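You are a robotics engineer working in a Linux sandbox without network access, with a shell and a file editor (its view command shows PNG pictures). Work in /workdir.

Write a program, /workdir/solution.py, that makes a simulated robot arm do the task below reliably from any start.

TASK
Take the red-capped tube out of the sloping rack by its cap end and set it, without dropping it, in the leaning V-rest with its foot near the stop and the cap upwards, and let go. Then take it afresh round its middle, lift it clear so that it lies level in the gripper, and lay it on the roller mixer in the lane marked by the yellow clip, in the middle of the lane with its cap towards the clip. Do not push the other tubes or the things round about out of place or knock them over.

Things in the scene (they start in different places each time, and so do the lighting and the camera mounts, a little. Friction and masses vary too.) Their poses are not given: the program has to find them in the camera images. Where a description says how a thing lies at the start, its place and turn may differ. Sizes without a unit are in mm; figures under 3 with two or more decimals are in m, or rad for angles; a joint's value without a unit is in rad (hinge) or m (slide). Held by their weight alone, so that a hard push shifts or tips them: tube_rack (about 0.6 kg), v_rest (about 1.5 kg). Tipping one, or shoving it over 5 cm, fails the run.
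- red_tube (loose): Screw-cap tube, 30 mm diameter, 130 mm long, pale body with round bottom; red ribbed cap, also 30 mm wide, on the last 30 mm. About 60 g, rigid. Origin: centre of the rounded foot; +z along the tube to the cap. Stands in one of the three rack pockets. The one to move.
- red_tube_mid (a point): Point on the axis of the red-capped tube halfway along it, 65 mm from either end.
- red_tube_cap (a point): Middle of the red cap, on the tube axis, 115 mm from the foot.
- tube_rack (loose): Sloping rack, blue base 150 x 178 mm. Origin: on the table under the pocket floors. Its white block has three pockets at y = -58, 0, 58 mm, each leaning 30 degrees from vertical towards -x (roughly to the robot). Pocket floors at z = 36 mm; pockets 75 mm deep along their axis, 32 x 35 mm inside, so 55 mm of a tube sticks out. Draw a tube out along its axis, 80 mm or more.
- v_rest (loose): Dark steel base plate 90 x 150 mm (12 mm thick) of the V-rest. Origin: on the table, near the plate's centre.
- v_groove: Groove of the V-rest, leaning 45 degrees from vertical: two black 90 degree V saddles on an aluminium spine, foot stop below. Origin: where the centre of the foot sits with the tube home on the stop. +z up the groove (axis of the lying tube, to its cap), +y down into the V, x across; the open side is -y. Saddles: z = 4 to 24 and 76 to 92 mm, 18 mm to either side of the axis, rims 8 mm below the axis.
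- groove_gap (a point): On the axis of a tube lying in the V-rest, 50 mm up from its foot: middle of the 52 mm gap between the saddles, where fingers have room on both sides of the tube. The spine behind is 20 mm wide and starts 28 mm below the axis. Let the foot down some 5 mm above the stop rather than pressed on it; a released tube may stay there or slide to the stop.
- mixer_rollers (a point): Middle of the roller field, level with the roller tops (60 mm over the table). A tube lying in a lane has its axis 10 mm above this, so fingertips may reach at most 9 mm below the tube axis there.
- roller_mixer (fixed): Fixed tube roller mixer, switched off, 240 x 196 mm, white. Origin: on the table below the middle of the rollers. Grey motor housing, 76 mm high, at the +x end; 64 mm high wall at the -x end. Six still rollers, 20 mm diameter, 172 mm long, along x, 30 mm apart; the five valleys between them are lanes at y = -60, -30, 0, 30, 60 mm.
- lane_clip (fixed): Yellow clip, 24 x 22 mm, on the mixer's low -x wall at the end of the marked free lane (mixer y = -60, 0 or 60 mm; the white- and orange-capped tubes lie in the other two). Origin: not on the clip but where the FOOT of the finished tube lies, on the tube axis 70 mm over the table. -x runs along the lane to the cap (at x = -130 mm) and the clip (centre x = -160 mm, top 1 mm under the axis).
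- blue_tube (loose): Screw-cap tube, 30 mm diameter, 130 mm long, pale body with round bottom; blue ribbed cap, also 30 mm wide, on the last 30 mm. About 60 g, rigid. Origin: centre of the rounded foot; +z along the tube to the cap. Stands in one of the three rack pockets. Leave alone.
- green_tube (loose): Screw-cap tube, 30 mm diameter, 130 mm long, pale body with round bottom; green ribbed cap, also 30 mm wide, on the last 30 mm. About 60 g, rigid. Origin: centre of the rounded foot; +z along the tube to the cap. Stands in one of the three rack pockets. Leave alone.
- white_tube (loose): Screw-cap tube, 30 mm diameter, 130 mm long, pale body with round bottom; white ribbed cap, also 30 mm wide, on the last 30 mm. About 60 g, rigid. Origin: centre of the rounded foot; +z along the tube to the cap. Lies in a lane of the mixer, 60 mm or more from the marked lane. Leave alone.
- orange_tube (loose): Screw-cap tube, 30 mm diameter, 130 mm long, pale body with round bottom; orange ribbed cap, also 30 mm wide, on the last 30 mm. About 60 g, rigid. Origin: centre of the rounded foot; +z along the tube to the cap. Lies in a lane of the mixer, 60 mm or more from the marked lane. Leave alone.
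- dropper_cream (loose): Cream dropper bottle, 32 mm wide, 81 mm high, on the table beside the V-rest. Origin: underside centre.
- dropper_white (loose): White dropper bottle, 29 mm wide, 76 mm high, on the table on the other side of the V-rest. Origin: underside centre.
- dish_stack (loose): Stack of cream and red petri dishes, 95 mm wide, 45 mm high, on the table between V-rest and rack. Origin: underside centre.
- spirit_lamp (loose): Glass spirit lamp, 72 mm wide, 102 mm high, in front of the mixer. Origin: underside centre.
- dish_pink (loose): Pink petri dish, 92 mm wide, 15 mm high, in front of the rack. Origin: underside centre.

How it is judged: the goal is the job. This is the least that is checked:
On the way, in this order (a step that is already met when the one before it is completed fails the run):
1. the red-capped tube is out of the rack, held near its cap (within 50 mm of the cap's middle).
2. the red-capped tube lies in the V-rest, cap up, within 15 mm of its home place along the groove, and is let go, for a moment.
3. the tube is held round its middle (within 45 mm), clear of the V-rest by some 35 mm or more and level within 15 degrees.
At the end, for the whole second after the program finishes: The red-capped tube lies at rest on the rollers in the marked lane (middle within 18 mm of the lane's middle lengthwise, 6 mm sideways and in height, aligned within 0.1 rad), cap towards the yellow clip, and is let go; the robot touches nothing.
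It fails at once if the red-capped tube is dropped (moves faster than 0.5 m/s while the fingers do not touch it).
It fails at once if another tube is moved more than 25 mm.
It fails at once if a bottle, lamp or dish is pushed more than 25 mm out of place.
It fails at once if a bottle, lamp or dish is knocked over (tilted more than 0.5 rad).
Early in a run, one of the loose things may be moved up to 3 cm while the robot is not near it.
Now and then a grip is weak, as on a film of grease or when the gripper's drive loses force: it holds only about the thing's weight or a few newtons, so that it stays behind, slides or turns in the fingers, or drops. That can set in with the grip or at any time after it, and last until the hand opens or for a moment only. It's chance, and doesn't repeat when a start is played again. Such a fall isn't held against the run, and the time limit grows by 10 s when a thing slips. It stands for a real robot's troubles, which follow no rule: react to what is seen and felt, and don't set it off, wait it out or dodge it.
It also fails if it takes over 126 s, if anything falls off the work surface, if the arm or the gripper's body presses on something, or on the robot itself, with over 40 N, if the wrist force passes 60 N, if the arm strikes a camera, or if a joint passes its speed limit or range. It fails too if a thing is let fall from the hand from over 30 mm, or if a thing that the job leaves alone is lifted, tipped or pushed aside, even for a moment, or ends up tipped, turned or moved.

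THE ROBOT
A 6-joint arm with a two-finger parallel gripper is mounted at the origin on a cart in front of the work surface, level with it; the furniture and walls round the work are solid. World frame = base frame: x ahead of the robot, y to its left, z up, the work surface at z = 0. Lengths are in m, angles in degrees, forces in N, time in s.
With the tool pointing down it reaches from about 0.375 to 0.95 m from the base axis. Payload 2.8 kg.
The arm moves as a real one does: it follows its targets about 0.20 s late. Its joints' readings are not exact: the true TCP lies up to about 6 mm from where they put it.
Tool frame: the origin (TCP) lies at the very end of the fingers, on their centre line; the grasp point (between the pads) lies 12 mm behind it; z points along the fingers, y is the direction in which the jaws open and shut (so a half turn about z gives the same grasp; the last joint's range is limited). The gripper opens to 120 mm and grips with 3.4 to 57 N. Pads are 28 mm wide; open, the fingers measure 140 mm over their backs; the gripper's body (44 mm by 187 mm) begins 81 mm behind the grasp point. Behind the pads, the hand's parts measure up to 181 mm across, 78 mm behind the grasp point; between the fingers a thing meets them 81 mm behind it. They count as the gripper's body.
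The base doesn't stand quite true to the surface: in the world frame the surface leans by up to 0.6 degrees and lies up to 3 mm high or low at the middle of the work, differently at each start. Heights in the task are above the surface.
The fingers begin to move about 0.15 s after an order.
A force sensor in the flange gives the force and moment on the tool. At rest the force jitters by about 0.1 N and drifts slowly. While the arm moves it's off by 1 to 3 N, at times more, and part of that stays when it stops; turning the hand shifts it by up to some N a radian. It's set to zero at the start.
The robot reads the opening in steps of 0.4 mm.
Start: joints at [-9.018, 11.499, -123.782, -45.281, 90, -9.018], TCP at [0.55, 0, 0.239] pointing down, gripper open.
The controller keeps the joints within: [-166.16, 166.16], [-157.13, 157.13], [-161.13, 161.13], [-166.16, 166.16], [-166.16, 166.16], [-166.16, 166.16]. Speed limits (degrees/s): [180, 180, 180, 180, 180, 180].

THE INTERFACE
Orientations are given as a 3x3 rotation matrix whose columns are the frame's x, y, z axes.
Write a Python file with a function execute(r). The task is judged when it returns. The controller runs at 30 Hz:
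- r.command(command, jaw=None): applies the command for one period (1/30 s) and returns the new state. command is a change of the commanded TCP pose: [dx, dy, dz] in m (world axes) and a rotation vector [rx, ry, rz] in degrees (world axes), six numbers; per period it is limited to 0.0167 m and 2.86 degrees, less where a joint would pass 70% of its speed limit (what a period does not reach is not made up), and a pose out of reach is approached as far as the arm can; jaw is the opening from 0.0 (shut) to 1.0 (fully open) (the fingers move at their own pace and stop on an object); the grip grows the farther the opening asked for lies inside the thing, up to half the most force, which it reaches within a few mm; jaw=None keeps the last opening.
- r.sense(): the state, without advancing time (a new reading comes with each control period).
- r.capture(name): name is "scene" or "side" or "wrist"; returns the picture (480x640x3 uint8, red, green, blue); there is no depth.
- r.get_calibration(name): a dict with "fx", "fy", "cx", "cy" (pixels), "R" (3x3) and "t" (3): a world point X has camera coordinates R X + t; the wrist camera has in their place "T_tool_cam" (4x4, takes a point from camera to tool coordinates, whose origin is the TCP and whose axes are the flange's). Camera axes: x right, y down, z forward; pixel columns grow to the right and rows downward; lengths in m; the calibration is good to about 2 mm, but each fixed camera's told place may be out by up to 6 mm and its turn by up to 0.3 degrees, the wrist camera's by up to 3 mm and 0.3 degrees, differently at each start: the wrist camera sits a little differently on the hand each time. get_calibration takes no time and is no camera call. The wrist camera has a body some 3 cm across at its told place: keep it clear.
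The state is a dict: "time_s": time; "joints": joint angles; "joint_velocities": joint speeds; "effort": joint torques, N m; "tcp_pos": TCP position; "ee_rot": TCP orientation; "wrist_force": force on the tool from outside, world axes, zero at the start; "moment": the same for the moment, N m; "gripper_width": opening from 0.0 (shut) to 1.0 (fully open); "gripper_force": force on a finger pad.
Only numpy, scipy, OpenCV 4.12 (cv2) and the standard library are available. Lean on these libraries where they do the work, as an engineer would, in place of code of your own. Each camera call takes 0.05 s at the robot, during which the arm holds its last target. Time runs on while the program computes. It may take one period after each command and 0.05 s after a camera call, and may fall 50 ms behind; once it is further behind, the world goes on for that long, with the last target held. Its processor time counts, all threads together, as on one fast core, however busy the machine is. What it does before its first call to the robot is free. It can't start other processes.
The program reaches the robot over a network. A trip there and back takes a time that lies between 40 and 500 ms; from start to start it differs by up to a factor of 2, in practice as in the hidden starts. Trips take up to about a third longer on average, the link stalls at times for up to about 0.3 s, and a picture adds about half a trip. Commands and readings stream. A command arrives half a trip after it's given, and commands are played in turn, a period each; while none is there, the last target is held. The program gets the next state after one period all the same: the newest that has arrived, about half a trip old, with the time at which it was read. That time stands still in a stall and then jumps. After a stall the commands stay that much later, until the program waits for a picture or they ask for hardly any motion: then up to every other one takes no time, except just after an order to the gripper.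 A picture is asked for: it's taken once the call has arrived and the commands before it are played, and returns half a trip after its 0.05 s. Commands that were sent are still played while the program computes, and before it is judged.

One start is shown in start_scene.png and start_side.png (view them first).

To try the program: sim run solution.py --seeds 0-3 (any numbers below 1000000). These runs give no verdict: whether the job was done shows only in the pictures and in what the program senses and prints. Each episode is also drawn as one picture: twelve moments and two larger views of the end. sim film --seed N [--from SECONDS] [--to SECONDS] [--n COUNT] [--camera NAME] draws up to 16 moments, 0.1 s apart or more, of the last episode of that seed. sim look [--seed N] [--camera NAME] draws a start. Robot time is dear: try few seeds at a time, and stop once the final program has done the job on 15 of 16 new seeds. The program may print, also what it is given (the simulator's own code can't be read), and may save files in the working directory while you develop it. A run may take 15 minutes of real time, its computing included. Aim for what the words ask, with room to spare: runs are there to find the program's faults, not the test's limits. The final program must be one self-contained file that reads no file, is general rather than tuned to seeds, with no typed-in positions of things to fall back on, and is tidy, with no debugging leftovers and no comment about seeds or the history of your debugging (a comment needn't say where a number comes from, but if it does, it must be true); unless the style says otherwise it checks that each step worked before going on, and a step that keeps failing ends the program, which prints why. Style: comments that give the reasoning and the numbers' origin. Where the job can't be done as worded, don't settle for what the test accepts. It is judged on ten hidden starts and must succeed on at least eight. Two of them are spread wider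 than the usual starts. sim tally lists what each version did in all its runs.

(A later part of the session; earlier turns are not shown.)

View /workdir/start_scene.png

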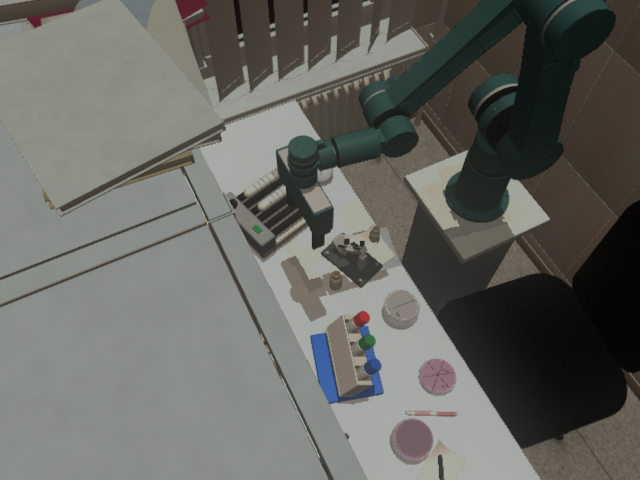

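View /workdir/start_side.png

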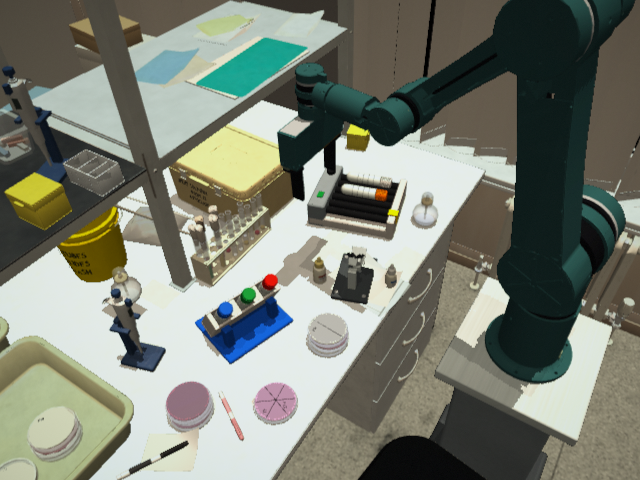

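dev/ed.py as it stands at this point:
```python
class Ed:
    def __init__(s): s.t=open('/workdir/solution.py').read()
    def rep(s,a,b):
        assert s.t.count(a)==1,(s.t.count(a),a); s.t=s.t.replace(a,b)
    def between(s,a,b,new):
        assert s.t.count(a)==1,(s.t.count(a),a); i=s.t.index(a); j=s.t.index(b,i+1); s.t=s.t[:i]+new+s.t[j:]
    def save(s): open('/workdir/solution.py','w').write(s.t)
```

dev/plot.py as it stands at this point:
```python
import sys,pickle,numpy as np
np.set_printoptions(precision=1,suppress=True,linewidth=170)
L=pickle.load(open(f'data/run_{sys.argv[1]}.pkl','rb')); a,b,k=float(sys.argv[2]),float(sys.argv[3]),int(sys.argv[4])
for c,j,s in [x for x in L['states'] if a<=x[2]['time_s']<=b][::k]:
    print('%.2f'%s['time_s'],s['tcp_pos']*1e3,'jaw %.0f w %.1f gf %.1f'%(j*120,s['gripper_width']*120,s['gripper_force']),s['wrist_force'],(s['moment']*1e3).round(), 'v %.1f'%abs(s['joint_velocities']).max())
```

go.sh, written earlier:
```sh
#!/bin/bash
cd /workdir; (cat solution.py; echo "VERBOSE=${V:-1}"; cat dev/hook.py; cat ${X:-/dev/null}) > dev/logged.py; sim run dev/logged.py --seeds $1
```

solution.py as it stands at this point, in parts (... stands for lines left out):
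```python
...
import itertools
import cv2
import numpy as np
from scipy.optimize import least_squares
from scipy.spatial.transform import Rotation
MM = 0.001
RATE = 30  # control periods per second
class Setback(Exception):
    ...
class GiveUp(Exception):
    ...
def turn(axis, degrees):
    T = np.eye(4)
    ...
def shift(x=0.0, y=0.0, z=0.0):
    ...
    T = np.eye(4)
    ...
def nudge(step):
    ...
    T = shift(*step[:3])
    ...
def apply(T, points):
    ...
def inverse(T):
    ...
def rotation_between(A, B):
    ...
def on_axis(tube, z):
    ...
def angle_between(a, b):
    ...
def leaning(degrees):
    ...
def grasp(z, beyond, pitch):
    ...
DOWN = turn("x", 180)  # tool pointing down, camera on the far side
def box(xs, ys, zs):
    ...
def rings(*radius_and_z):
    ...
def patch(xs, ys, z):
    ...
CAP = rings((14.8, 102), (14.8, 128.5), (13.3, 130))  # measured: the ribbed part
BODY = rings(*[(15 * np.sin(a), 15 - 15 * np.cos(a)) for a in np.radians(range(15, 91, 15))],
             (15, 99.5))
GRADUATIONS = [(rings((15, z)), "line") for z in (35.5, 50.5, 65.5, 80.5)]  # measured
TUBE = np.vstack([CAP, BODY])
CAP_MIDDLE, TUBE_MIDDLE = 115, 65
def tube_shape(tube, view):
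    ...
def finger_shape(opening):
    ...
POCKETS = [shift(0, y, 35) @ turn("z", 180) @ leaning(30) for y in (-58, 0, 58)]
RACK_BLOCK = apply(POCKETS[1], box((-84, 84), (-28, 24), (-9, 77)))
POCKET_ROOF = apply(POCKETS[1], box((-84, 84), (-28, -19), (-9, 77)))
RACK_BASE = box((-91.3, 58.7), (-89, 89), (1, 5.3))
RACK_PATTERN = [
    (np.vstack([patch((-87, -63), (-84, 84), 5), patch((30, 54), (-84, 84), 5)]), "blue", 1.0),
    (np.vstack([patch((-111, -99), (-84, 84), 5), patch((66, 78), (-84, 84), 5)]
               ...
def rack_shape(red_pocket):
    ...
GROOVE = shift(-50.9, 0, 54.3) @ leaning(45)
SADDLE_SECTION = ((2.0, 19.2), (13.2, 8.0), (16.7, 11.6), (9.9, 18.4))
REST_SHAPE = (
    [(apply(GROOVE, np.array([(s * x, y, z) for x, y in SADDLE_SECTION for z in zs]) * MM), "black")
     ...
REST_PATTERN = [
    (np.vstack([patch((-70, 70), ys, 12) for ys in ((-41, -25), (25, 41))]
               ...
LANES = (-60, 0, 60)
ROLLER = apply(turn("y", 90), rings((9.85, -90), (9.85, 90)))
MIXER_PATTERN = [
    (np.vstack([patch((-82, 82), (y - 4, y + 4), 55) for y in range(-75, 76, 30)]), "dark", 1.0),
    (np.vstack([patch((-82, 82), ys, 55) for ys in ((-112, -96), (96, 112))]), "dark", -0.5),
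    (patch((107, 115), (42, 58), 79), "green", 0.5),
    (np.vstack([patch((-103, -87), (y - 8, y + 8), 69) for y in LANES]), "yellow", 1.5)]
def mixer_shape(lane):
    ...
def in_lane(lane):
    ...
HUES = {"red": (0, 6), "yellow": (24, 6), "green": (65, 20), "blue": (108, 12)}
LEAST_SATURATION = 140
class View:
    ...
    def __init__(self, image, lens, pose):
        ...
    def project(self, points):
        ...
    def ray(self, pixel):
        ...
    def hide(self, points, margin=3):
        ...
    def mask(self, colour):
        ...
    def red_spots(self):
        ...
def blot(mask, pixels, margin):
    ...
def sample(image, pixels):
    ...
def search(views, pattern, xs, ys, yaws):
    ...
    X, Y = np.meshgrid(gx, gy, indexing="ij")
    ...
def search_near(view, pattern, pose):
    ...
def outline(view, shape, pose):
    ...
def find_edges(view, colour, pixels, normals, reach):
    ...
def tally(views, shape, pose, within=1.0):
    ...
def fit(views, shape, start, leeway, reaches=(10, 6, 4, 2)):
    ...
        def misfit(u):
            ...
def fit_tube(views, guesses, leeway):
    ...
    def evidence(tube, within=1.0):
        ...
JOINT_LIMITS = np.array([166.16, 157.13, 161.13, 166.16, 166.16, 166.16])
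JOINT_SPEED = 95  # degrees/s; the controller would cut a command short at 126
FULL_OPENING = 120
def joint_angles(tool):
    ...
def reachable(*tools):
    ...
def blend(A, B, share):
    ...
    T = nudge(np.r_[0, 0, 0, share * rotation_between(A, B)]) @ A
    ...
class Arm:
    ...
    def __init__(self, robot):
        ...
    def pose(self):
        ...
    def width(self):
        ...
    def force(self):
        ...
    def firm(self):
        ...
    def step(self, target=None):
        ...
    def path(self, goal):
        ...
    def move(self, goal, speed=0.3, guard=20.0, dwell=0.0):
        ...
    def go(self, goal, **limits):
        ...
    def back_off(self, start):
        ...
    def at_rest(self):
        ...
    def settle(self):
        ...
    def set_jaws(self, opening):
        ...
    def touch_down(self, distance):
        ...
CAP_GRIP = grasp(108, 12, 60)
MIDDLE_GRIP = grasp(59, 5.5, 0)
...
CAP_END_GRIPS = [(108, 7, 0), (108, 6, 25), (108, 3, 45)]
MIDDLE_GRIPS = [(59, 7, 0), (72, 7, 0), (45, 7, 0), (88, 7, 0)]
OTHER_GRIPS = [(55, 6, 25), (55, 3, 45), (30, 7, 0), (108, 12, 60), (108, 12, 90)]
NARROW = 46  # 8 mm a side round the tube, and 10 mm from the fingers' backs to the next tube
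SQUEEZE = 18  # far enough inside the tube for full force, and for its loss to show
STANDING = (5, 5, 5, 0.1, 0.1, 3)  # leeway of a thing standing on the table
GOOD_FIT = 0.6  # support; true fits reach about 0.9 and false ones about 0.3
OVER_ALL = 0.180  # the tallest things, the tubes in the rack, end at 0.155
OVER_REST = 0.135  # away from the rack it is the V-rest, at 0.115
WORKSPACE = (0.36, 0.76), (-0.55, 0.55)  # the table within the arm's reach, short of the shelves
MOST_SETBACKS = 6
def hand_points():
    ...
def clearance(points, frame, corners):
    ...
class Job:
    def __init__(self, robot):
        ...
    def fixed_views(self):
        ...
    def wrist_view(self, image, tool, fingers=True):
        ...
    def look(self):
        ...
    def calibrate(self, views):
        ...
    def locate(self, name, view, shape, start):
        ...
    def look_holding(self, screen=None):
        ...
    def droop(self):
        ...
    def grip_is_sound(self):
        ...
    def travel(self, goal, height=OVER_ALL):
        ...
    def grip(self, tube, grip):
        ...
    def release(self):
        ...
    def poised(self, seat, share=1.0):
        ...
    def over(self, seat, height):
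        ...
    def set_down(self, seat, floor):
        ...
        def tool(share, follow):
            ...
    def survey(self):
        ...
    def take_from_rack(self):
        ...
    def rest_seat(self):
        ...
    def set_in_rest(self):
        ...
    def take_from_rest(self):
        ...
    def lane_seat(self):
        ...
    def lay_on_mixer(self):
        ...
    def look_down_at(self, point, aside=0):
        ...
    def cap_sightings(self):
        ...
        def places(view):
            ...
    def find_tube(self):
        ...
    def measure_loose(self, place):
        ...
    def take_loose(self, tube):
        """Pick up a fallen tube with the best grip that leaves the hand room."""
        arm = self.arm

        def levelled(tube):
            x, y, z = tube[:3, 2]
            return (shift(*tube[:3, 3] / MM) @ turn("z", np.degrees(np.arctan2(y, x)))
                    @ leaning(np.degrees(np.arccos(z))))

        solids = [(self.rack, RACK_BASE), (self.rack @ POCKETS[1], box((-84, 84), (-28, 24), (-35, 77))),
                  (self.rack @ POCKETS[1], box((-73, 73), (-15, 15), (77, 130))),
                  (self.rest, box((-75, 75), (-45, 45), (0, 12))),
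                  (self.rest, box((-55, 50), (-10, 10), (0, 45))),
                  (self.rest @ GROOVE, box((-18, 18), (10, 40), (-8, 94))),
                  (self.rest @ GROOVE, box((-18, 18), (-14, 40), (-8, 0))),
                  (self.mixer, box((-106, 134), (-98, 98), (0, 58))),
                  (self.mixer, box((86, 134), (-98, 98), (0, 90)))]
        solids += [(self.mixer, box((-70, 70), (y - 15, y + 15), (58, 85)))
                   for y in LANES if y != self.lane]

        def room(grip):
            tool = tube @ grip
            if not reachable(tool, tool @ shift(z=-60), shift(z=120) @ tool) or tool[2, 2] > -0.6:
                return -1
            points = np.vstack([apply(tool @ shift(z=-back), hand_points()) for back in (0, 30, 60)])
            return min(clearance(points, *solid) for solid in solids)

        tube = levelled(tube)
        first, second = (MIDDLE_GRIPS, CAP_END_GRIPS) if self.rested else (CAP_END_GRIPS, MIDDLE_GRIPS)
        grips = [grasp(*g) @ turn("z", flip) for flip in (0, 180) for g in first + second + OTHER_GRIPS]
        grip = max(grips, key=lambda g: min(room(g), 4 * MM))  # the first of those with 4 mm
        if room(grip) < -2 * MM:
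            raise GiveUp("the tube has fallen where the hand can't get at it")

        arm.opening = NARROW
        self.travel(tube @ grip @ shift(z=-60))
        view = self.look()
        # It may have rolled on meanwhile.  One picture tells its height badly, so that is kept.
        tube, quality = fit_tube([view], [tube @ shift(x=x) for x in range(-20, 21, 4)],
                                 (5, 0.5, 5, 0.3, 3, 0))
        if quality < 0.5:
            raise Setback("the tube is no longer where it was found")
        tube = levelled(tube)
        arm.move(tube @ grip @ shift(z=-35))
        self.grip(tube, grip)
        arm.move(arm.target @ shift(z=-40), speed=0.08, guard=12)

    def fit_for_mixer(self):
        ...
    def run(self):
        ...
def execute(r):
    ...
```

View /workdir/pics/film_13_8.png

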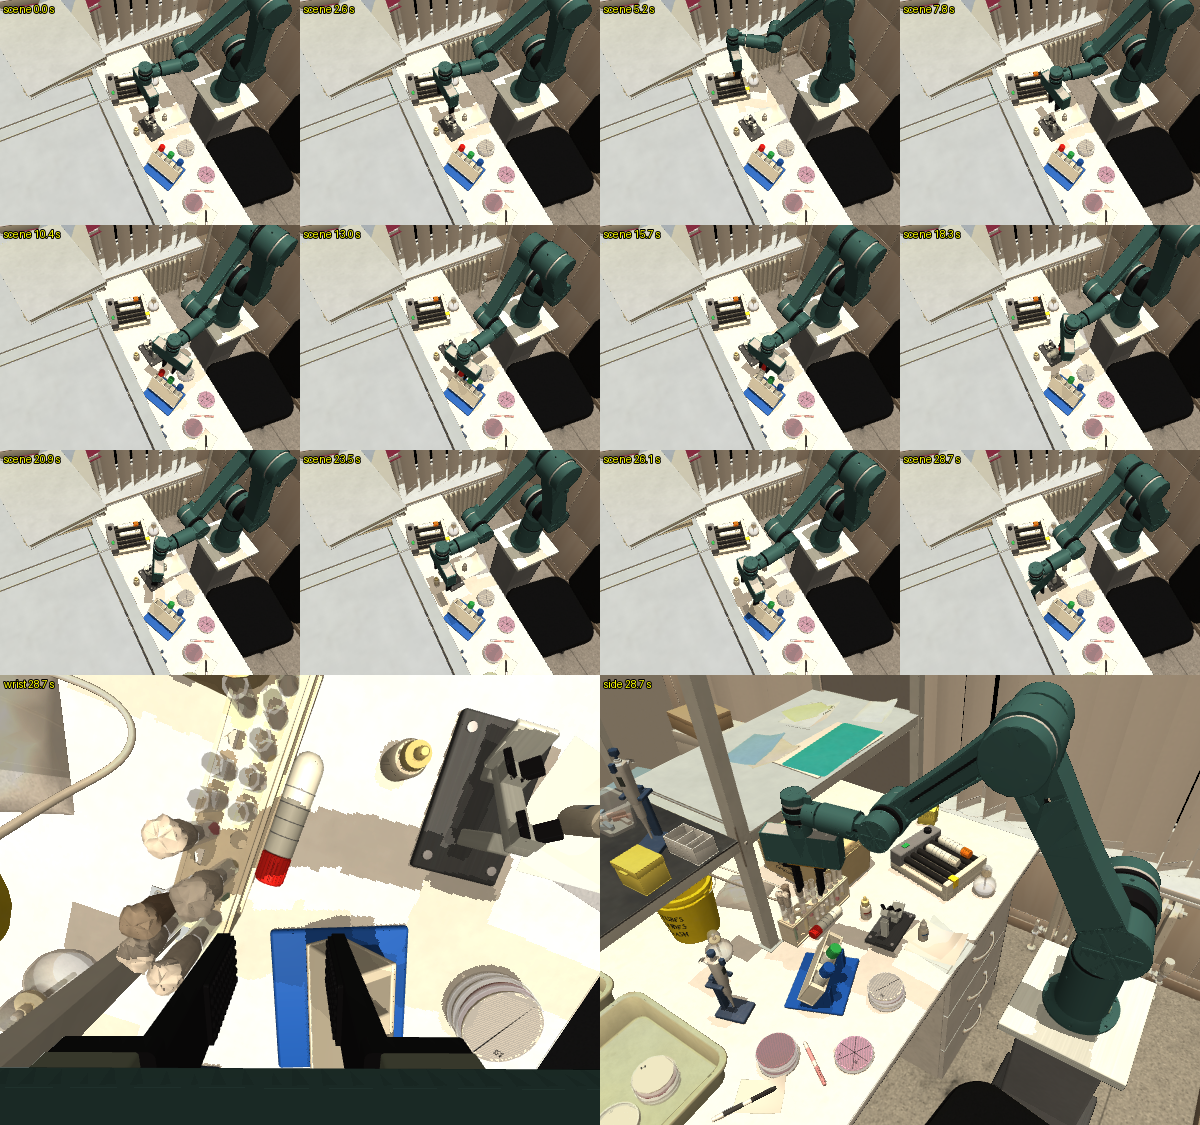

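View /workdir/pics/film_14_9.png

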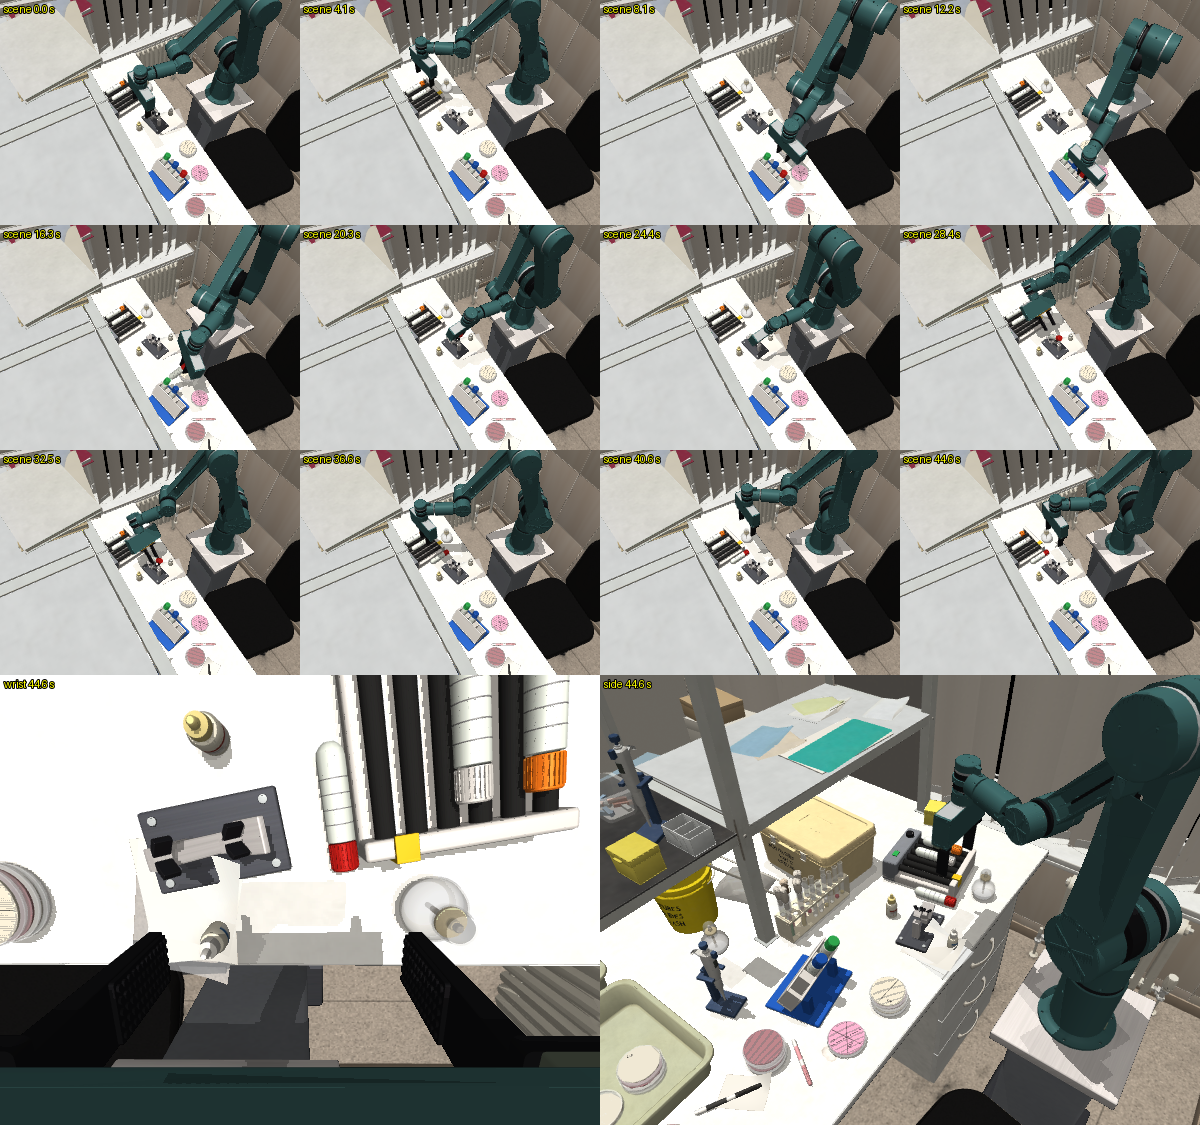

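```bash
cd /workdir; python3 - <<'E'
import sys; sys.path.insert(0,'dev')
from ed import Ed
e=Ed()
e.rep("        solids = [(self.rack, RACK_BASE),","        solids = [(np.eye(4), box((705, 1200), (-900, 900), (0, 900))), (self.rack, RACK_BASE),")
e.save()
E
V=0 dev/go.sh 10-19 | grep -v -E "rack q=0.[89]|mixer q=(0.[89]|1)|drawn"
```

```text
seed 10: ran (46.03 s, 0.57 s of it while the program computed)
  peaks (forces smoothed over 0.04 s; joint_speed as a share of its limit): {'wrist_N': 13.0, 'joint_speed': 0.38}
  printed:
       16.3 held droop 0.7 off [ 0.2 -1.2  2.1] gf 28
       21.1 held droop 1.0 off [ 0.2 -1.4  2.3] gf 28
       21.1 V-rest q=0.96 [497.6 -27.1  -0.3] yaw 78 d [ 1.4 -3.4 -0.3]
       23.4 held droop 0.9 off [ 0.2 -1.2  2.2] gf 28
       23.4 V-rest q=0.99 [496.6 -26.9  -1.3] yaw 78 d [ 0.  1. -1.]
       26.2 touch True made 1.9
       30.5 V-rest q=0.91 [496.5 -24.1  -2.2] yaw 78 d [ 2.7  0.6 -0.9]
       34.6 held droop 0.1 off [ 0.2 -2.   0.3] gf 28
       38.7 held droop -0.4 off [ 0.2 -1.6  0.3] gf 28
       41.6 touch True made 1.7
    done: the tube lies -0.2 mm along and -0.3 mm across from the middle of the marked lane
      key 462837 fingers [-1.5 -3.   1.7] pics 14 weak at []
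seed 11: ran (44.29 s, 0.6 s of it while the program computed)
  peaks (forces smoothed over 0.04 s; joint_speed as a share of its limit): {'wrist_N': 14.8, 'joint_speed': 0.41}
  printed:
        8.7 rack q=0.71 [536.5 244.9  -5.8] yaw -39 d [ 0.8 -3.3 -5.8]
       10.1 rack q=0.74 [536.5 244.6  -5.9] yaw -39 d [ 0.1 -0.2 -0.1]
       14.3 held droop 0.3 off [0.  0.  1.2] gf 28
       18.8 held droop 0.5 off [ 0.1 -0.3  1.6] gf 28
       18.8 V-rest q=0.88 [462.3 -74.6  -4.5] yaw 95 d [ 0.7 -4.5 -4.5]
       21.7 held droop 0.4 off [0.1 0.1 1.2] gf 28
       21.7 V-rest q=0.98 [462.3 -74.   -3.2] yaw 95 d [ 0.6 -0.1  1.2]
       24.7 touch True made 2.9
       29.0 V-rest q=0.95 [462.2 -71.9  -5.7] yaw 95 d [ 2.1 -0.  -2.5]
       32.9 held droop -0.3 off [ 0.2 -1.3  0.3] gf 28
       36.8 held droop -0.1 off [ 0.2 -1.5  0.3] gf 28
       39.9 touch True made 2.2
    done: the tube lies -0.3 mm along and -0.4 mm across from the middle of the marked lane
      key 432274 fingers [-2.1 -0.2  1.5] pics 14 weak at []
seed 12: ran (42.67 s, 0.55 s of it while the program computed)
  peaks (forces smoothed over 0.04 s; joint_speed as a share of its limit): {'wrist_N': 13.83, 'joint_speed': 0.43}
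  printed:
       14.6 held droop -0.8 off [ 0.1  0.7 -4.2] gf 29
       18.3 held droop -0.6 off [ 0.2  0.7 -4. ] gf 29
       18.3 V-rest q=0.95 [475.1   2.7  -1.4] yaw 110 d [ 0.4 -5.8 -1.4]
       20.6 held droop -0.7 off [ 0.1  1.  -4.3] gf 29
       20.6 V-rest q=0.94 [474.7   3.   -1.1] yaw 110 d [0.5 0.3 0.3]
       23.7 touch True made 3.4
       27.8 V-rest q=0.97 [474.7   5.2  -2.4] yaw 110 d [ 2.  -0.8 -1.3]
       31.5 held droop -0.3 off [ 0.1 -1.3  0.4] gf 28
       35.4 held droop -0.5 off [ 0.1 -1.4  0.3] gf 28
       38.5 touch True made 2.9
    done: the tube lies +0.3 mm along and -0.0 mm across from the middle of the marked lane
      key 424830 fingers [ 1.2 -1.4 -1.5] pics 14 weak at [14]
seed 13: ran (63.36 s, 0.58 s of it while the program computed)
  peaks (forces smoothed over 0.04 s; joint_speed as a share of its limit): {'wrist_N': 19.25, 'joint_speed': 0.4}
  printed:
       17.7 held droop 1.1 off [ 0.  -2.1 -3. ] gf 28
       22.5 held droop 1.0 off [ 0.1 -2.2 -2.8] gf 29
       22.5 V-rest q=0.90 [522.7  74.4  -1.4] yaw 106 d [ 0.5 -5.2 -1.4]
       25.0 held droop 0.8 off [ 0.  -1.8 -3.2] gf 28
       25.0 V-rest q=0.99 [521.8  75.1  -1.1] yaw 105 d [0.9 0.6 0.4]
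       27.5 touch True made 0.8
       32.0 V-rest q=0.88 [522.1  76.3  -3.3] yaw 106 d [ 1.1 -0.6 -2.2]
       36.1 held droop -0.1 off [ 0.2 -1.1  0.4] gf 15
       38.6 touch True made 0.5
    setback at 40 s: the tube does not sit firmly in the fingers
       47.3 V-rest q=0.92 [522.1  76.3  -3.2] yaw 106 d [0.  0.  0.1]
       51.3 held droop -0.2 off [ 0.2 -0.9  0.6] gf 28
       55.5 held droop -0.4 off [ 0.2 -1.2  0.6] gf 28
       58.7 touch True made 1.8
    done: the tube lies -0.1 mm along and -0.8 mm across from the middle of the marked lane
      key 440603 fingers [ 0.2  0.4 -0.6] pics 17 weak at [16, 34, 35, 36, 37, 38, 39]
seed 14: ran (56.83 s, 0.68 s of it while the program computed)
  peaks (forces smoothed over 0.04 s; joint_speed as a share of its limit): {'wrist_N': 13.3, 'joint_speed': 0.41}
  printed:
       14.6 held droop 0.8 off [ 0.1 -0.9  1.5] gf 28
       19.2 held droop 0.7 off [ 0.1 -1.   1.7] gf 28
       19.2 V-rest q=0.84 [463.5 -42.5  -2.6] yaw 99 d [ 1.2 -1.8 -2.6]
       21.7 held droop 0.7 off [ 0.1 -0.5  1.2] gf 28
       21.7 V-rest q=0.88 [462.9 -41.3  -0.2] yaw 99 d [1.3 0.5 2.4]
       25.0 touch True made 3.7
       29.4 V-rest q=0.89 [463.4 -40.1  -3.2] yaw 99 d [ 1.2 -0.7 -3. ]
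    setback at 33 s: the tube slipped out of the fingers
       40.7 V-rest q=0.90 [463.4 -40.   -3.2] yaw 99 d [0.1 0.  0. ]
       44.7 held droop -0.5 off [ 0.1 -1.1  0.4] gf 28
       49.0 held droop -0.7 off [ 0.1 -1.2  0.3] gf 28
       52.2 touch True made 2.2
    done: the tube lies -0.1 mm along and -0.5 mm across from the middle of the marked lane
      key 461128 fingers [-1.  -0.5  0. ] pics 15 weak at [32, 33]
seed 15: ran (45.49 s, 0.65 s of it while the program computed)
  peaks (forces smoothed over 0.04 s; joint_speed as a share of its limit): {'wrist_N': 18.01, 'joint_speed': 0.4}
  printed:
       15.4 held droop 0.9 off [ 0.1 -1.3  2.1] gf 28
       19.9 held droop 0.3 off [ 0.2 -0.3 -0.9] gf 29
       19.9 V-rest q=0.97 [524.  125.2  -3.5] yaw 82 d [-3.   1.7 -3.5]
       22.3 held droop 0.2 off [ 0.1  0.  -1.2] gf 28
       22.3 V-rest q=1.00 [523.  125.5  -3.7] yaw 82 d [ 0.1  1.  -0.3]
       25.0 touch True made 2.0
       29.3 V-rest q=0.89 [522.2 126.7  -4.1] yaw 82 d [ 1.   1.  -0.4]
       33.3 held droop 0.3 off [ 0.2 -1.4  0.4] gf 28
       38.0 held droop 0.2 off [ 0.2 -1.1  0.6] gf 29
       41.1 touch True made 2.3
    done: the tube lies +0.7 mm along and -0.7 mm across from the middle of the marked lane
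      key 455735 fingers [ 0.7 -3.9 -1.4] pics 14 weak at [16]
seed 16: ran (46.68 s, 0.57 s of it while the program computed)
  peaks (forces smoothed over 0.04 s; joint_speed as a share of its limit): {'wrist_N': 12.41, 'joint_speed': 0.39}
  printed:
       16.4 held droop 0.8 off [ 0.1 -1.6  2.6] gf 28
       20.9 held droop 0.9 off [ 0.1 -1.4  2.4] gf 28
       20.9 V-rest q=0.98 [537.2  28.7   0.6] yaw 79 d [ 1.2 -3.1  0.6]
       23.3 held droop 0.8 off [ 0.1 -1.3  2.4] gf 28
       23.3 V-rest q=0.99 [536.6  28.8   1.2] yaw 79 d [-0.1  0.7  0.5]
       26.7 touch True made 3.5
       31.0 V-rest q=0.92 [536.1  30.3  -0.4] yaw 79 d [ 1.5  0.7 -1.6]
       35.0 held droop -0.5 off [ 0.1 -0.6  0.7] gf 28
       39.1 held droop -0.4 off [ 0.1 -0.4  0.8] gf 28
       42.3 touch True made 2.3
    done: the tube lies -0.4 mm along and -0.0 mm across from the middle of the marked lane
      key 425792 fingers [-1.3 -1.6 -0.9] pics 14 weak at [33]
seed 17: ran (41.84 s, 0.68 s of it while the program computed)
  peaks (forces smoothed over 0.04 s; joint_speed as a share of its limit): {'wrist_N': 14.18, 'joint_speed': 0.36}
  printed:
       14.2 held droop 0.6 off [ 0.1 -1.1  1.9] gf 28
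       18.4 held droop -0.4 off [-0.  -0.6 -2.3] gf 29
       18.4 V-rest q=0.91 [466.3  33.   -1.2] yaw 97 d [ 0.1 -4.4 -1.2]
       20.7 held droop -0.8 off [ 0.   0.4 -3.1] gf 28
       20.7 V-rest q=0.84 [466.1  33.6  -1.3] yaw 97 d [ 0.6  0.1 -0.1]
       22.9 touch True made 0.9
       26.9 V-rest q=0.86 [466.1  35.9  -2.2] yaw 97 d [ 2.3 -0.3 -0.9]
       30.7 held droop 0.0 off [ 0.1 -2.   0.2] gf 28
       34.5 held droop 0.1 off [ 0.1 -1.9  0.2] gf 28
       37.6 touch True made 3.2
    done: the tube lies +0.1 mm along and -0.5 mm across from the middle of the marked lane
      key 448212 fingers [ 2.  -1.6 -1.4] pics 14 weak at [12, 14]
seed 18: ran (43.94 s, 0.57 s of it while the program computed)
  peaks (forces smoothed over 0.04 s; joint_speed as a share of its limit): {'wrist_N': 13.05, 'joint_speed': 0.37}
  printed:
       15.4 held droop 0.5 off [ 0.  -1.3  2.3] gf 28
       19.3 held droop 0.4 off [ 0.1 -1.2  2.3] gf 28
       19.3 V-rest q=0.96 [563.7  17.1   0.2] yaw 100 d [ 0.6 -1.9  0.2]
       21.7 held droop 0.3 off [ 0.1 -0.7  1.8] gf 28
       21.7 V-rest q=1.00 [563.4  17.6   0.4] yaw 100 d [0.5 0.2 0.1]
       24.6 touch True made 3.0
       28.8 V-rest q=0.95 [563.4  18.9  -1.1] yaw 100 d [ 1.2 -0.3 -1.4]
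       32.6 held droop 0.2 off [ 0.1 -1.2  0.5] gf 28
       36.6 held droop -0.3 off [ 0.1 -1.5  0.3] gf 28
       39.7 touch True made 2.6
    done: the tube lies -0.0 mm along and -0.4 mm across from the middle of the marked lane
      key 427940 fingers [-1.5 -0.7 -1.5] pics 14 weak at []
seed 19: ran (45.08 s, 0.37 s of it while the program computed)
  peaks (forces smoothed over 0.04 s; joint_speed as a share of its limit): {'wrist_N': 14.67, 'joint_speed': 0.35}
  printed:
       16.0 held droop 0.3 off [ 0.1 -0.   0.3] gf 28
       20.3 held droop 0.4 off [ 0.1 -0.1  0.5] gf 28
       20.3 V-rest q=0.97 [580.3 -49.4  -0.9] yaw 90 d [-1.4 -2.3 -0.9]
       22.7 held droop 0.3 off [0.1 0.1 0.3] gf 28
       22.7 V-rest q=0.98 [579.6 -48.9  -1.2] yaw 90 d [ 0.5  0.7 -0.4]
       25.8 touch True made 3.3
       30.0 V-rest q=0.90 [579.8 -47.6  -3.9] yaw 90 d [ 1.3 -0.2 -2.6]
       33.8 held droop -0.3 off [ 0.  -1.3  0.5] gf 28
       37.6 held droop -0.3 off [ 0.  -1.1  0.7] gf 28
       40.8 touch True made 3.0
    done: the tube lies -0.5 mm along and -0.3 mm across from the middle of the marked lane
      key 426391 fingers [-0.5 -2.7  0.5] pics 14 weak at [14, 15]
10 run
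```

```bash
cd /workdir; cat > dev/peaks.py <<'E'
import sys,pickle,numpy as np
from scipy.ndimage import median_filter
np.set_printoptions(precision=1,suppress=True,linewidth=170)
for k in sys.argv[1:]:
    L=pickle.load(open(f'data/run_{k}.pkl','rb')); S=[x[2] for x in L['states']]
    F=np.array([s['wrist_force'] for s in S]); D=F-median_filter(F,(75,1)); n=np.linalg.norm(D,axis=1); out=[]
    while n.max()>3.3:
        i=n.argmax(); out.append((S[i]['time_s'],'t%.1f y%.0f z%.0f w%.0f %s'%(S[i]['time_s'],S[i]['tcp_pos'][1]*1e3,S[i]['tcp_pos'][2]*1e3,S[i]['gripper_width']*120,D[i]))); n[max(i-25,0):i+25]=0
    print(k,' | '.join(o[1] for o in sorted(out)))
E
python3 dev/peaks.py 462837 432274 424830 440603 461128 455735 425792 448212 427940 426391; python3 dev/plot.py 455735 23.8 26.3 2;  python3 dev/plot.py 440603 33 40 5; python3 dev/plot.py 461128 31.5 33.6 2
```

```text
462837 t15.0 y287 z114 w30 [3.1 1.3 0. ] | t26.6 y-3 z119 w30 [ 3.2 -2.5  3. ] | t41.9 y-326 z59 w30 [-6.3  4.1 10.8]
432274 t25.0 y-49 z118 w30 [ 3.2 -1.7  2.6] | t40.3 y-326 z58 w30 [-7.4  6.6 11.3]
424830 t23.9 y30 z124 w30 [ 0.8 -1.4  4.2] | t38.7 y-252 z63 w30 [-8.2  4.4 10.9]
440603 t27.9 y104 z124 w30 [3.3 0.1 3.4] | t39.0 y75 z92 w30 [ 3.  -0.2  1.6] | t59.2 y-319 z59 w30 [-10.4   6.6  15.1]
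461128 t13.2 y181 z112 w30 [3.6 1.5 0.9] | t25.3 y-16 z120 w30 [ 0.9 -0.6  3.6] | t52.6 y-347 z61 w30 [-7.   4.4 11.5]
455735 t25.4 y152 z120 w30 [-1.8 -1.8  5.2] | t41.4 y-141 z57 w30 [-9.2  4.1 15.1]
425792 t27.1 y53 z120 w30 [ 3.5 -2.9  3.7] | t42.5 y-252 z65 w30 [-6.1  4.5 10.5]
448212 t12.9 y245 z115 w30 [ 3.9  0.5 -0.5] | t38.0 y-268 z59 w30 [-7.5  4.4 11.9]
427940 t24.9 y42 z121 w30 [ 0.3 -2.2  3.8] | t40.0 y-302 z62 w30 [-6.7  4.1 11. ]
426391 t26.1 y-23 z120 w30 [ 0.4 -0.7  3.3] | t41.1 y-325 z59 w30 [-7.1  4.7 12. ]
23.80 [526.9 152.2 123.1] jaw 18 w 29.5 gf 28.5 [ 1.  -1.9  0.3] [339. -36. -16.] v 0.3
23.87 [526.9 152.4 123.1] jaw 18 w 29.5 gf 28.5 [ 0.9 -2.1 -0.2] [340. -24. -13.] v 0.1
23.93 [526.8 152.4 123. ] jaw 18 w 29.5 gf 28.5 [ 0.7 -2.3  0.5] [350. -37.  -8.] v 0.3
24.00 [526.8 152.5 123. ] jaw 18 w 29.5 gf 28.5 [ 0.8 -2.1 -0.1] [340. -37. -13.] v 0.2
24.07 [526.8 152.5 123. ] jaw 18 w 29.5 gf 28.5 [ 0.9 -2.3  0.1] [336. -26. -19.] v 0.2
24.14 [526.8 152.5 122.9] jaw 18 w 29.5 gf 28.5 [ 0.7 -2.2  0.7] [329. -36. -12.] v 0.3
24.19 [526.7 152.5 122.8] jaw 18 w 29.5 gf 28.5 [ 1.  -2.2  0.3] [329. -44. -21.] v 0.3
24.27 [526.7 152.5 122.6] jaw 18 w 29.5 gf 28.5 [ 0.3 -1.8  0.3] [319. -41. -22.] v 1.4
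24.33 [526.9 152.6 122.6] jaw 18 w 29.5 gf 28.5 [ 0.4 -1.6  0.8] [311. -65. -16.] v 0.6
24.41 [526.8 152.6 122.3] jaw 18 w 29.5 gf 28.5 [-0.1 -1.6  0.7] [311. -66. -27.] v 0.4
24.46 [526.8 152.6 122.1] jaw 18 w 29.5 gf 28.5 [-0.  -2.   0.9] [320. -65. -37.] v 0.5
24.52 [526.9 152.6 122. ] jaw 18 w 29.5 gf 28.5 [ 0.1 -1.9  0.4] [312. -76. -35.] v 0.5
24.60 [527.  152.5 121.8] jaw 18 w 29.5 gf 28.5 [ 0.2 -2.3  0.4] [298. -71. -25.] v 0.6
24.67 [527.  152.5 121.7] jaw 18 w 29.5 gf 28.5 [ 0.6 -2.3  0.2] [288. -70. -17.] v 0.5
24.73 [527.1 152.5 121.6] jaw 18 w 29.5 gf 28.5 [ 0.5 -2.   0.3] [ 258. -102.  -21.] v 0.4
24.80 [527.2 152.5 121.4] jaw 18 w 29.5 gf 28.5 [ 0.8 -2.2  0.8] [227. -96.  -4.] v 0.7
24.87 [527.2 152.4 121.2] jaw 18 w 29.5 gf 28.5 [ 1.5 -2.3  0.9] [ 198. -201.   43.] v 0.9
24.93 [527.1 152.2 121. ] jaw 18 w 29.5 gf 28.5 [ 2.  -2.9  1.8] [ 110. -223.   61.] v 0.5
25.00 [527.2 152.2 120.9] jaw 18 w 29.5 gf 28.5 [ 1.7 -2.8  2.5] [  53. -182.   47.] v 0.5
25.07 [527.2 152.1 120.7] jaw 46 w 29.5 gf 28.5 [ 1.2 -2.8  2.9] [-60. -63.  19.] v 0.7
25.12 [527.2 152.  120.6] jaw 46 w 29.5 gf 28.5 [ 1.3 -3.   3.6] [-136.   15.   13.] v 0.4
25.21 [527.2 151.9 120.4] jaw 46 w 29.5 gf 28.5 [ 0.6 -3.1  4.8] [-278.  142.  -29.] v 0.5
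25.27 [527.2 151.8 120.2] jaw 46 w 29.5 gf 28.5 [ 0.1 -3.   5.5] [-373.  235.  -51.] v 0.4
25.33 [527.2 151.7 120. ] jaw 46 w 29.5 gf 28.5 [-1.  -3.4  6.1] [-474.  350. -112.] v 0.7
25.39 [527.1 151.6 120. ] jaw 46 w 29.5 gf 28.5 [-0.7 -4.2  5.6] [-480.  269.  -97.] v 0.3
25.47 [527.1 151.6 120. ] jaw 46 w 29.5 gf 28.5 [-0.4 -4.   5.8] [-493.  248.  -84.] v 0.1
25.53 [526.3 152.7 119.1] jaw 46 w 38.9 gf 0.0 [ 0.5 -1.7  1. ] [364.   9. -29.] v 6.7
25.60 [526.8 152.4 119.5] jaw 46 w 44.1 gf 0.0 [ 1.3 -2.4  1. ] [270. -47. -13.] v 2.4
25.67 [526.5 152.5 119.4] jaw 46 w 45.6 gf 0.0 [ 0.3 -1.7  1.2] [264. -21.  -8.] v 0.7
25.74 [526.5 152.3 119.3] jaw 46 w 46.0 gf 0.0 [ 0.1 -2.1  0.7] [234. -54. -26.] v 0.7
25.80 [526.7 152.5 119.5] jaw 46 w 46.0 gf 0.0 [ 0.6 -2.   1.9] [278. -57. -20.] v 0.3
25.86 [526.4 152.3 119.2] jaw 46 w 46.0 gf 0.0 [ 0.2 -2.3  0.9] [257. -31. -33.] v 0.3
25.93 [526.5 152.5 119.4] jaw 46 w 46.0 gf 0.0 [ 0.5 -1.8  1.9] [258. -54. -25.] v 0.7
26.00 [525.9 152.2 118.9] jaw 46 w 46.0 gf 0.0 [ 0.8 -1.5  0.5] [261. -28.  -9.] v 2.2
26.07 [525.6 152.3 119.9] jaw 46 w 46.0 gf 0.0 [ 0.5 -2.   0.8] [255. -46.  -7.] v 4.2
26.13 [524.8 152.8 121.6] jaw 46 w 46.0 gf 0.0 [ 0.9 -2.5  1.2] [271. -45. -23.] v 9.1
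26.20 [523.2 153.5 124.5] jaw 46 w 46.0 gf 0.0 [ 0.3 -2.6  0.5] [246. -15. -27.] v 13.7
26.27 [523.3 155.  129.8] jaw 46 w 46.0 gf 0.0 [ 0.5 -2.2  0.3] [274.   5. -16.] v 16.0
33.03 [531.4  42.8 117.3] jaw 46 w 46.0 gf 0.0 [ 3.6 -0.8  1.9] [-532.  -90.  -70.] v 11.3
33.20 [529.6  51.1 109.5] jaw 46 w 46.0 gf 0.0 [ 4.  -0.2  1.9] [-521.  -98.  -64.] v 12.6
33.36 [527.9  58.5 102. ] jaw 46 w 46.0 gf 0.0 [ 3.8 -1.4  0.4] [-533.  -98.  -60.] v 11.7
33.52 [526.3  65.   95.2] jaw 46 w 46.0 gf 0.0 [ 3.7 -1.1  0.1] [-551. -114.  -49.] v 9.1
33.70 [525.3  69.5  90.4] jaw 18 w 46.0 gf 0.0 [3.1 0.2 0.8] [-542.  -97.  -61.] v 4.9
33.87 [525.   71.1  88.8] jaw 18 w 46.0 gf 0.0 [ 3.6 -0.5  2.1] [-514.  -98.  -67.] v 1.5
34.02 [525.1  71.4  88.6] jaw 18 w 46.0 gf 0.0 [ 3.6 -0.4  1.9] [-520. -102.  -62.] v 0.3
34.19 [525.   71.4  88.5] jaw 18 w 36.3 gf 0.0 [ 3.6 -0.1  1.8] [-548. -101.  -65.] v 0.3
34.36 [525.1  71.5  88.5] jaw 18 w 29.5 gf 28.5 [ 3.6 -0.2  1.8] [-550. -143. -123.] v 0.2
34.53 [525.1  71.5  88.5] jaw 18 w 29.5 gf 15.4 [ 3.2 -0.5  2. ] [-523.  -82. -112.] v 0.3
34.69 [525.1  71.5  88.5] jaw 18 w 29.5 gf 15.4 [ 3.1 -0.5  2.1] [-516.  -90. -125.] v 0.3
34.86 [525.1  71.5  88.5] jaw 18 w 29.5 gf 15.4 [ 3.2 -0.5  2.1] [-508.  -90. -133.] v 0.1
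35.02 [524.6  71.5  89.3] jaw 18 w 29.5 gf 15.4 [ 5.6 -0.9 -0.4] [-773. -385. -287.] v 8.8
35.19 [522.8  72.1 100.7] jaw 18 w 29.5 gf 15.4 [ 3.4 -1.5  0. ] [-668. -153.  -81.] v 11.4
35.35 [521.9  72.5 111.2] jaw 18 w 29.5 gf 15.4 [ 3.2 -0.5  0.5] [-647. -114.  -59.] v 7.2
36.10 [524.7  71.5 118.2] jaw 18 w 29.5 gf 15.4 [ 3.5 -0.6 -0.1] [-677. -140.  -64.] v 0.2
36.27 [524.8  71.5 118.3] jaw 18 w 29.5 gf 15.4 [ 3.6 -0.8 -0.2] [-678. -131.  -68.] v 0.2
36.43 [524.8  71.5 118.3] jaw 18 w 29.5 gf 15.4 [ 3.7 -0.6 -0.4] [-679. -130.  -61.] v 0.2
36.61 [524.9  71.6 118.4] jaw 18 w 29.5 gf 15.4 [ 3.6 -0.7 -0.4] [-677. -145.  -70.] v 0.5
36.77 [524.8  72.1 118.4] jaw 18 w 29.5 gf 15.4 [ 2.8 -0.7 -0.1] [-656. -117.  -36.] v 1.7
36.93 [527.5  71.8 114. ] jaw 18 w 29.5 gf 15.4 [ 3.3 -0.1 -0. ] [-681. -148.  -69.] v 8.2
37.09 [524.8  73.3 104.8] jaw 18 w 29.5 gf 15.4 [ 3.2 -0.6  0.8] [-661. -115.  -44.] v 7.7
37.25 [523.3  74.5  97.9] jaw 18 w 29.5 gf 15.4 [ 3.1 -0.8  0.3] [-671. -150.  -56.] v 5.0
37.42 [522.7  75.   94.8] jaw 18 w 29.5 gf 15.4 [ 3.2 -0.3  0.3] [-674. -134.  -56.] v 1.3
37.61 [522.9  75.   94.4] jaw 18 w 29.5 gf 15.4 [ 3.4 -0.3  1.1] [-632. -156.  -90.] v 0.3
37.77 [522.9  75.   94.3] jaw 18 w 29.5 gf 15.4 [ 3.7 -0.5  1.1] [-621. -184. -127.] v 0.2
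37.92 [522.9  75.1  94.3] jaw 18 w 29.5 gf 15.4 [ 3.5 -0.6  1.1] [-595. -224. -156.] v 0.2
38.10 [522.9  75.1  94.3] jaw 18 w 29.5 gf 15.4 [ 3.8 -0.6  1.5] [-579. -234. -177.] v 0.1
38.25 [522.9  75.2  94.2] jaw 18 w 29.5 gf 15.4 [ 4.5 -0.6  1.6] [-519. -253. -233.] v 0.4
38.43 [523.1  75.2  93.8] jaw 18 w 29.5 gf 15.4 [ 5.  -0.9  1.9] [-427. -306. -284.] v 0.4
38.60 [523.2  75.3  93.3] jaw 18 w 29.5 gf 15.4 [ 5.9 -0.7  2.2] [-368. -364. -384.] v 0.5
38.76 [523.1  75.4  92.9] jaw 46 w 29.5 gf 15.4 [ 6.4 -0.6  2.9] [-342. -407. -439.] v 0.5
38.93 [522.8  75.2  92.1] jaw 46 w 29.5 gf 15.4 [ 6.6 -0.7  2.8] [-351. -437. -450.] v 0.5
39.10 [522.5  75.1  91.7] jaw 46 w 29.5 gf 15.4 [ 6.1 -1.3  2.8] [-363. -427. -431.] v 0.4
39.27 [521.5  74.9  91. ] jaw 46 w 45.2 gf 0.0 [ 3.3 -1.   1.9] [-533. -134.  -76.] v 0.3
39.37 [521.   75.   90.7] jaw 46 w 46.0 gf 0.0 [3.  0.1 0.7] [-552.  -95.  -59.] v 0.7
39.60 [521.2  74.9  91.8] jaw 46 w 46.0 gf 0.0 [ 3.  -0.7  0.7] [-544. -130.  -65.] v 0.9
39.77 [521.6  75.1  92.7] jaw 46 w 46.0 gf 0.0 [ 2.8 -0.2  0.7] [-551. -133.  -53.] v 0.9
39.92 [520.2  75.6  93.4] jaw 46 w 46.0 gf 0.0 [ 4.  -0.8  0.2] [-558. -113.  -85.] v 6.8
31.52 [464.6 -45.2  88.6] jaw 18 w 46.0 gf 0.0 [ 0.4  0.9 -0. ] [-592.  -92.   25.] v 0.2
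31.60 [464.6 -45.2  88.5] jaw 18 w 45.6 gf 0.0 [-0.2  1.   0.3] [-591. -102.   19.] v 0.3
31.66 [464.6 -45.2  88.5] jaw 18 w 36.3 gf 0.0 [-0.1  1.2  0.3] [-584.  -83.   25.] v 0.2
31.73 [464.4 -45.2  88.5] jaw 18 w 29.5 gf 28.5 [-0.9  0.8  1.2] [-528.    8.  133.] v 0.2
31.79 [464.4 -45.2  88.5] jaw 18 w 29.5 gf 28.5 [-1.   0.8  1.2] [-516.   46.  148.] v 0.2
31.86 [464.4 -45.2  88.4] jaw 18 w 29.5 gf 28.5 [-0.9  0.6  1.5] [-489.   55.  163.] v 0.1
31.93 [464.5 -45.2  88.5] jaw 18 w 29.9 gf 7.0 [-0.4  0.8  0.9] [-556.    2.  131.] v 0.1
31.98 [464.4 -45.2  88.4] jaw 18 w 29.9 gf 4.2 [-0.6  1.2  0.5] [-598.  -29.  106.] v 0.2
32.05 [464.5 -45.2  88.5] jaw 18 w 29.9 gf 4.0 [-0.2  1.   0.6] [-589.  -35.  111.] v 0.2
32.13 [464.4 -45.2  88.4] jaw 18 w 29.9 gf 4.0 [-0.5  0.9  0.6] [-586.  -28.  100.] v 0.2
32.17 [464.4 -45.2  88.4] jaw 18 w 29.9 gf 4.0 [-0.5  0.9  0.8] [-577.  -40.  117.] v 0.2
32.25 [464.4 -45.2  88.4] jaw 18 w 29.9 gf 4.0 [-0.5  1.1  0.8] [-581.  -34.  115.] v 0.1
32.33 [464.4 -45.2  88.4] jaw 18 w 29.9 gf 4.0 [-0.5  1.2  0.4] [-590.  -37.  109.] v 0.3
32.40 [464.4 -45.2  88.4] jaw 18 w 29.9 gf 4.0 [-0.5  1.1  0.7] [-594.  -36.  109.] v 0.2
32.46 [464.4 -44.9  88.8] jaw 18 w 29.9 gf 4.0 [ 0.7  1.2 -0.9] [-681. -262. -127.] v 6.2
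32.52 [463.4 -44.2  91.6] jaw 18 w 29.9 gf 4.0 [-0.2  1.3 -1.1] [-658. -222.  -89.] v 11.0
32.59 [462.6 -43.7  95.8] jaw 18 w 29.9 gf 4.0 [ 0.   1.5 -0.7] [-657. -193.  -59.] v 12.4
32.66 [461.9 -43.1 100.8] jaw 18 w 29.9 gf 4.0 [ 0.2  0.9 -0.5] [-622. -197.  -88.] v 12.9
32.73 [462.9 -43.6 106.9] jaw 18 w 26.9 gf 4.0 [1.2 1.  0. ] [-546. -433. -340.] v 10.9
32.78 [464.2 -44.8 110.9] jaw 46 w 21.3 gf 0.0 [-0.7 -0.  -0.4] [-637.  -92.   15.] v 11.1
32.86 [463.3 -44.2 114.1] jaw 46 w 18.7 gf 0.0 [-1.   1.3 -0.8] [-586.  -73.   30.] v 7.1
32.93 [463.6 -44.4 116.2] jaw 46 w 18.3 gf 0.0 [ 0.5  0.8 -0.5] [-574.  -83.    4.] v 2.9
32.99 [463.9 -44.6 117.1] jaw 46 w 17.9 gf 0.0 [ 0.4  1.1 -0.6] [-576.  -75.    7.] v 2.0
33.06 [463.9 -44.6 117.6] jaw 46 w 17.9 gf 0.0 [ 0.3  1.5 -0.9] [-582.  -51.   15.] v 1.0
33.12 [464.  -44.7 117.8] jaw 46 w 17.9 gf 0.0 [-0.1  0.6 -1.2] [-590.  -61.   13.] v 0.4
33.19 [464.1 -44.7 118. ] jaw 46 w 17.9 gf 0.0 [ 0.2  0.8 -1. ] [-591.  -74.   17.] v 0.3
33.26 [464.2 -44.8 118.1] jaw 46 w 21.3 gf 0.0 [ 0.   1.4 -1. ] [-599.  -64.   20.] v 0.2
33.33 [464.3 -44.9 118.2] jaw 46 w 35.5 gf 0.0 [-0.1  1.2 -1.5] [-596.  -67.   32.] v 0.2
33.39 [464.4 -44.9 118.3] jaw 46 w 43.4 gf 0.0 [-0.6  1.2 -1.2] [-588.  -62.   19.] v 0.3
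33.47 [464.4 -44.9 118.4] jaw 46 w 45.6 gf 0.0 [-0.3  0.7 -1.4] [-598.  -68.   19.] v 1.4
33.52 [464.3 -44.9 118.8] jaw 46 w 46.0 gf 0.0 [-0.5  1.2 -1. ] [-607.  -76.   24.] v 4.6
33.59 [464.6 -45.1 120.3] jaw 46 w 46.0 gf 0.0 [-1.2  1.1 -0.9] [-578.  -97.    6.] v 9.1
```

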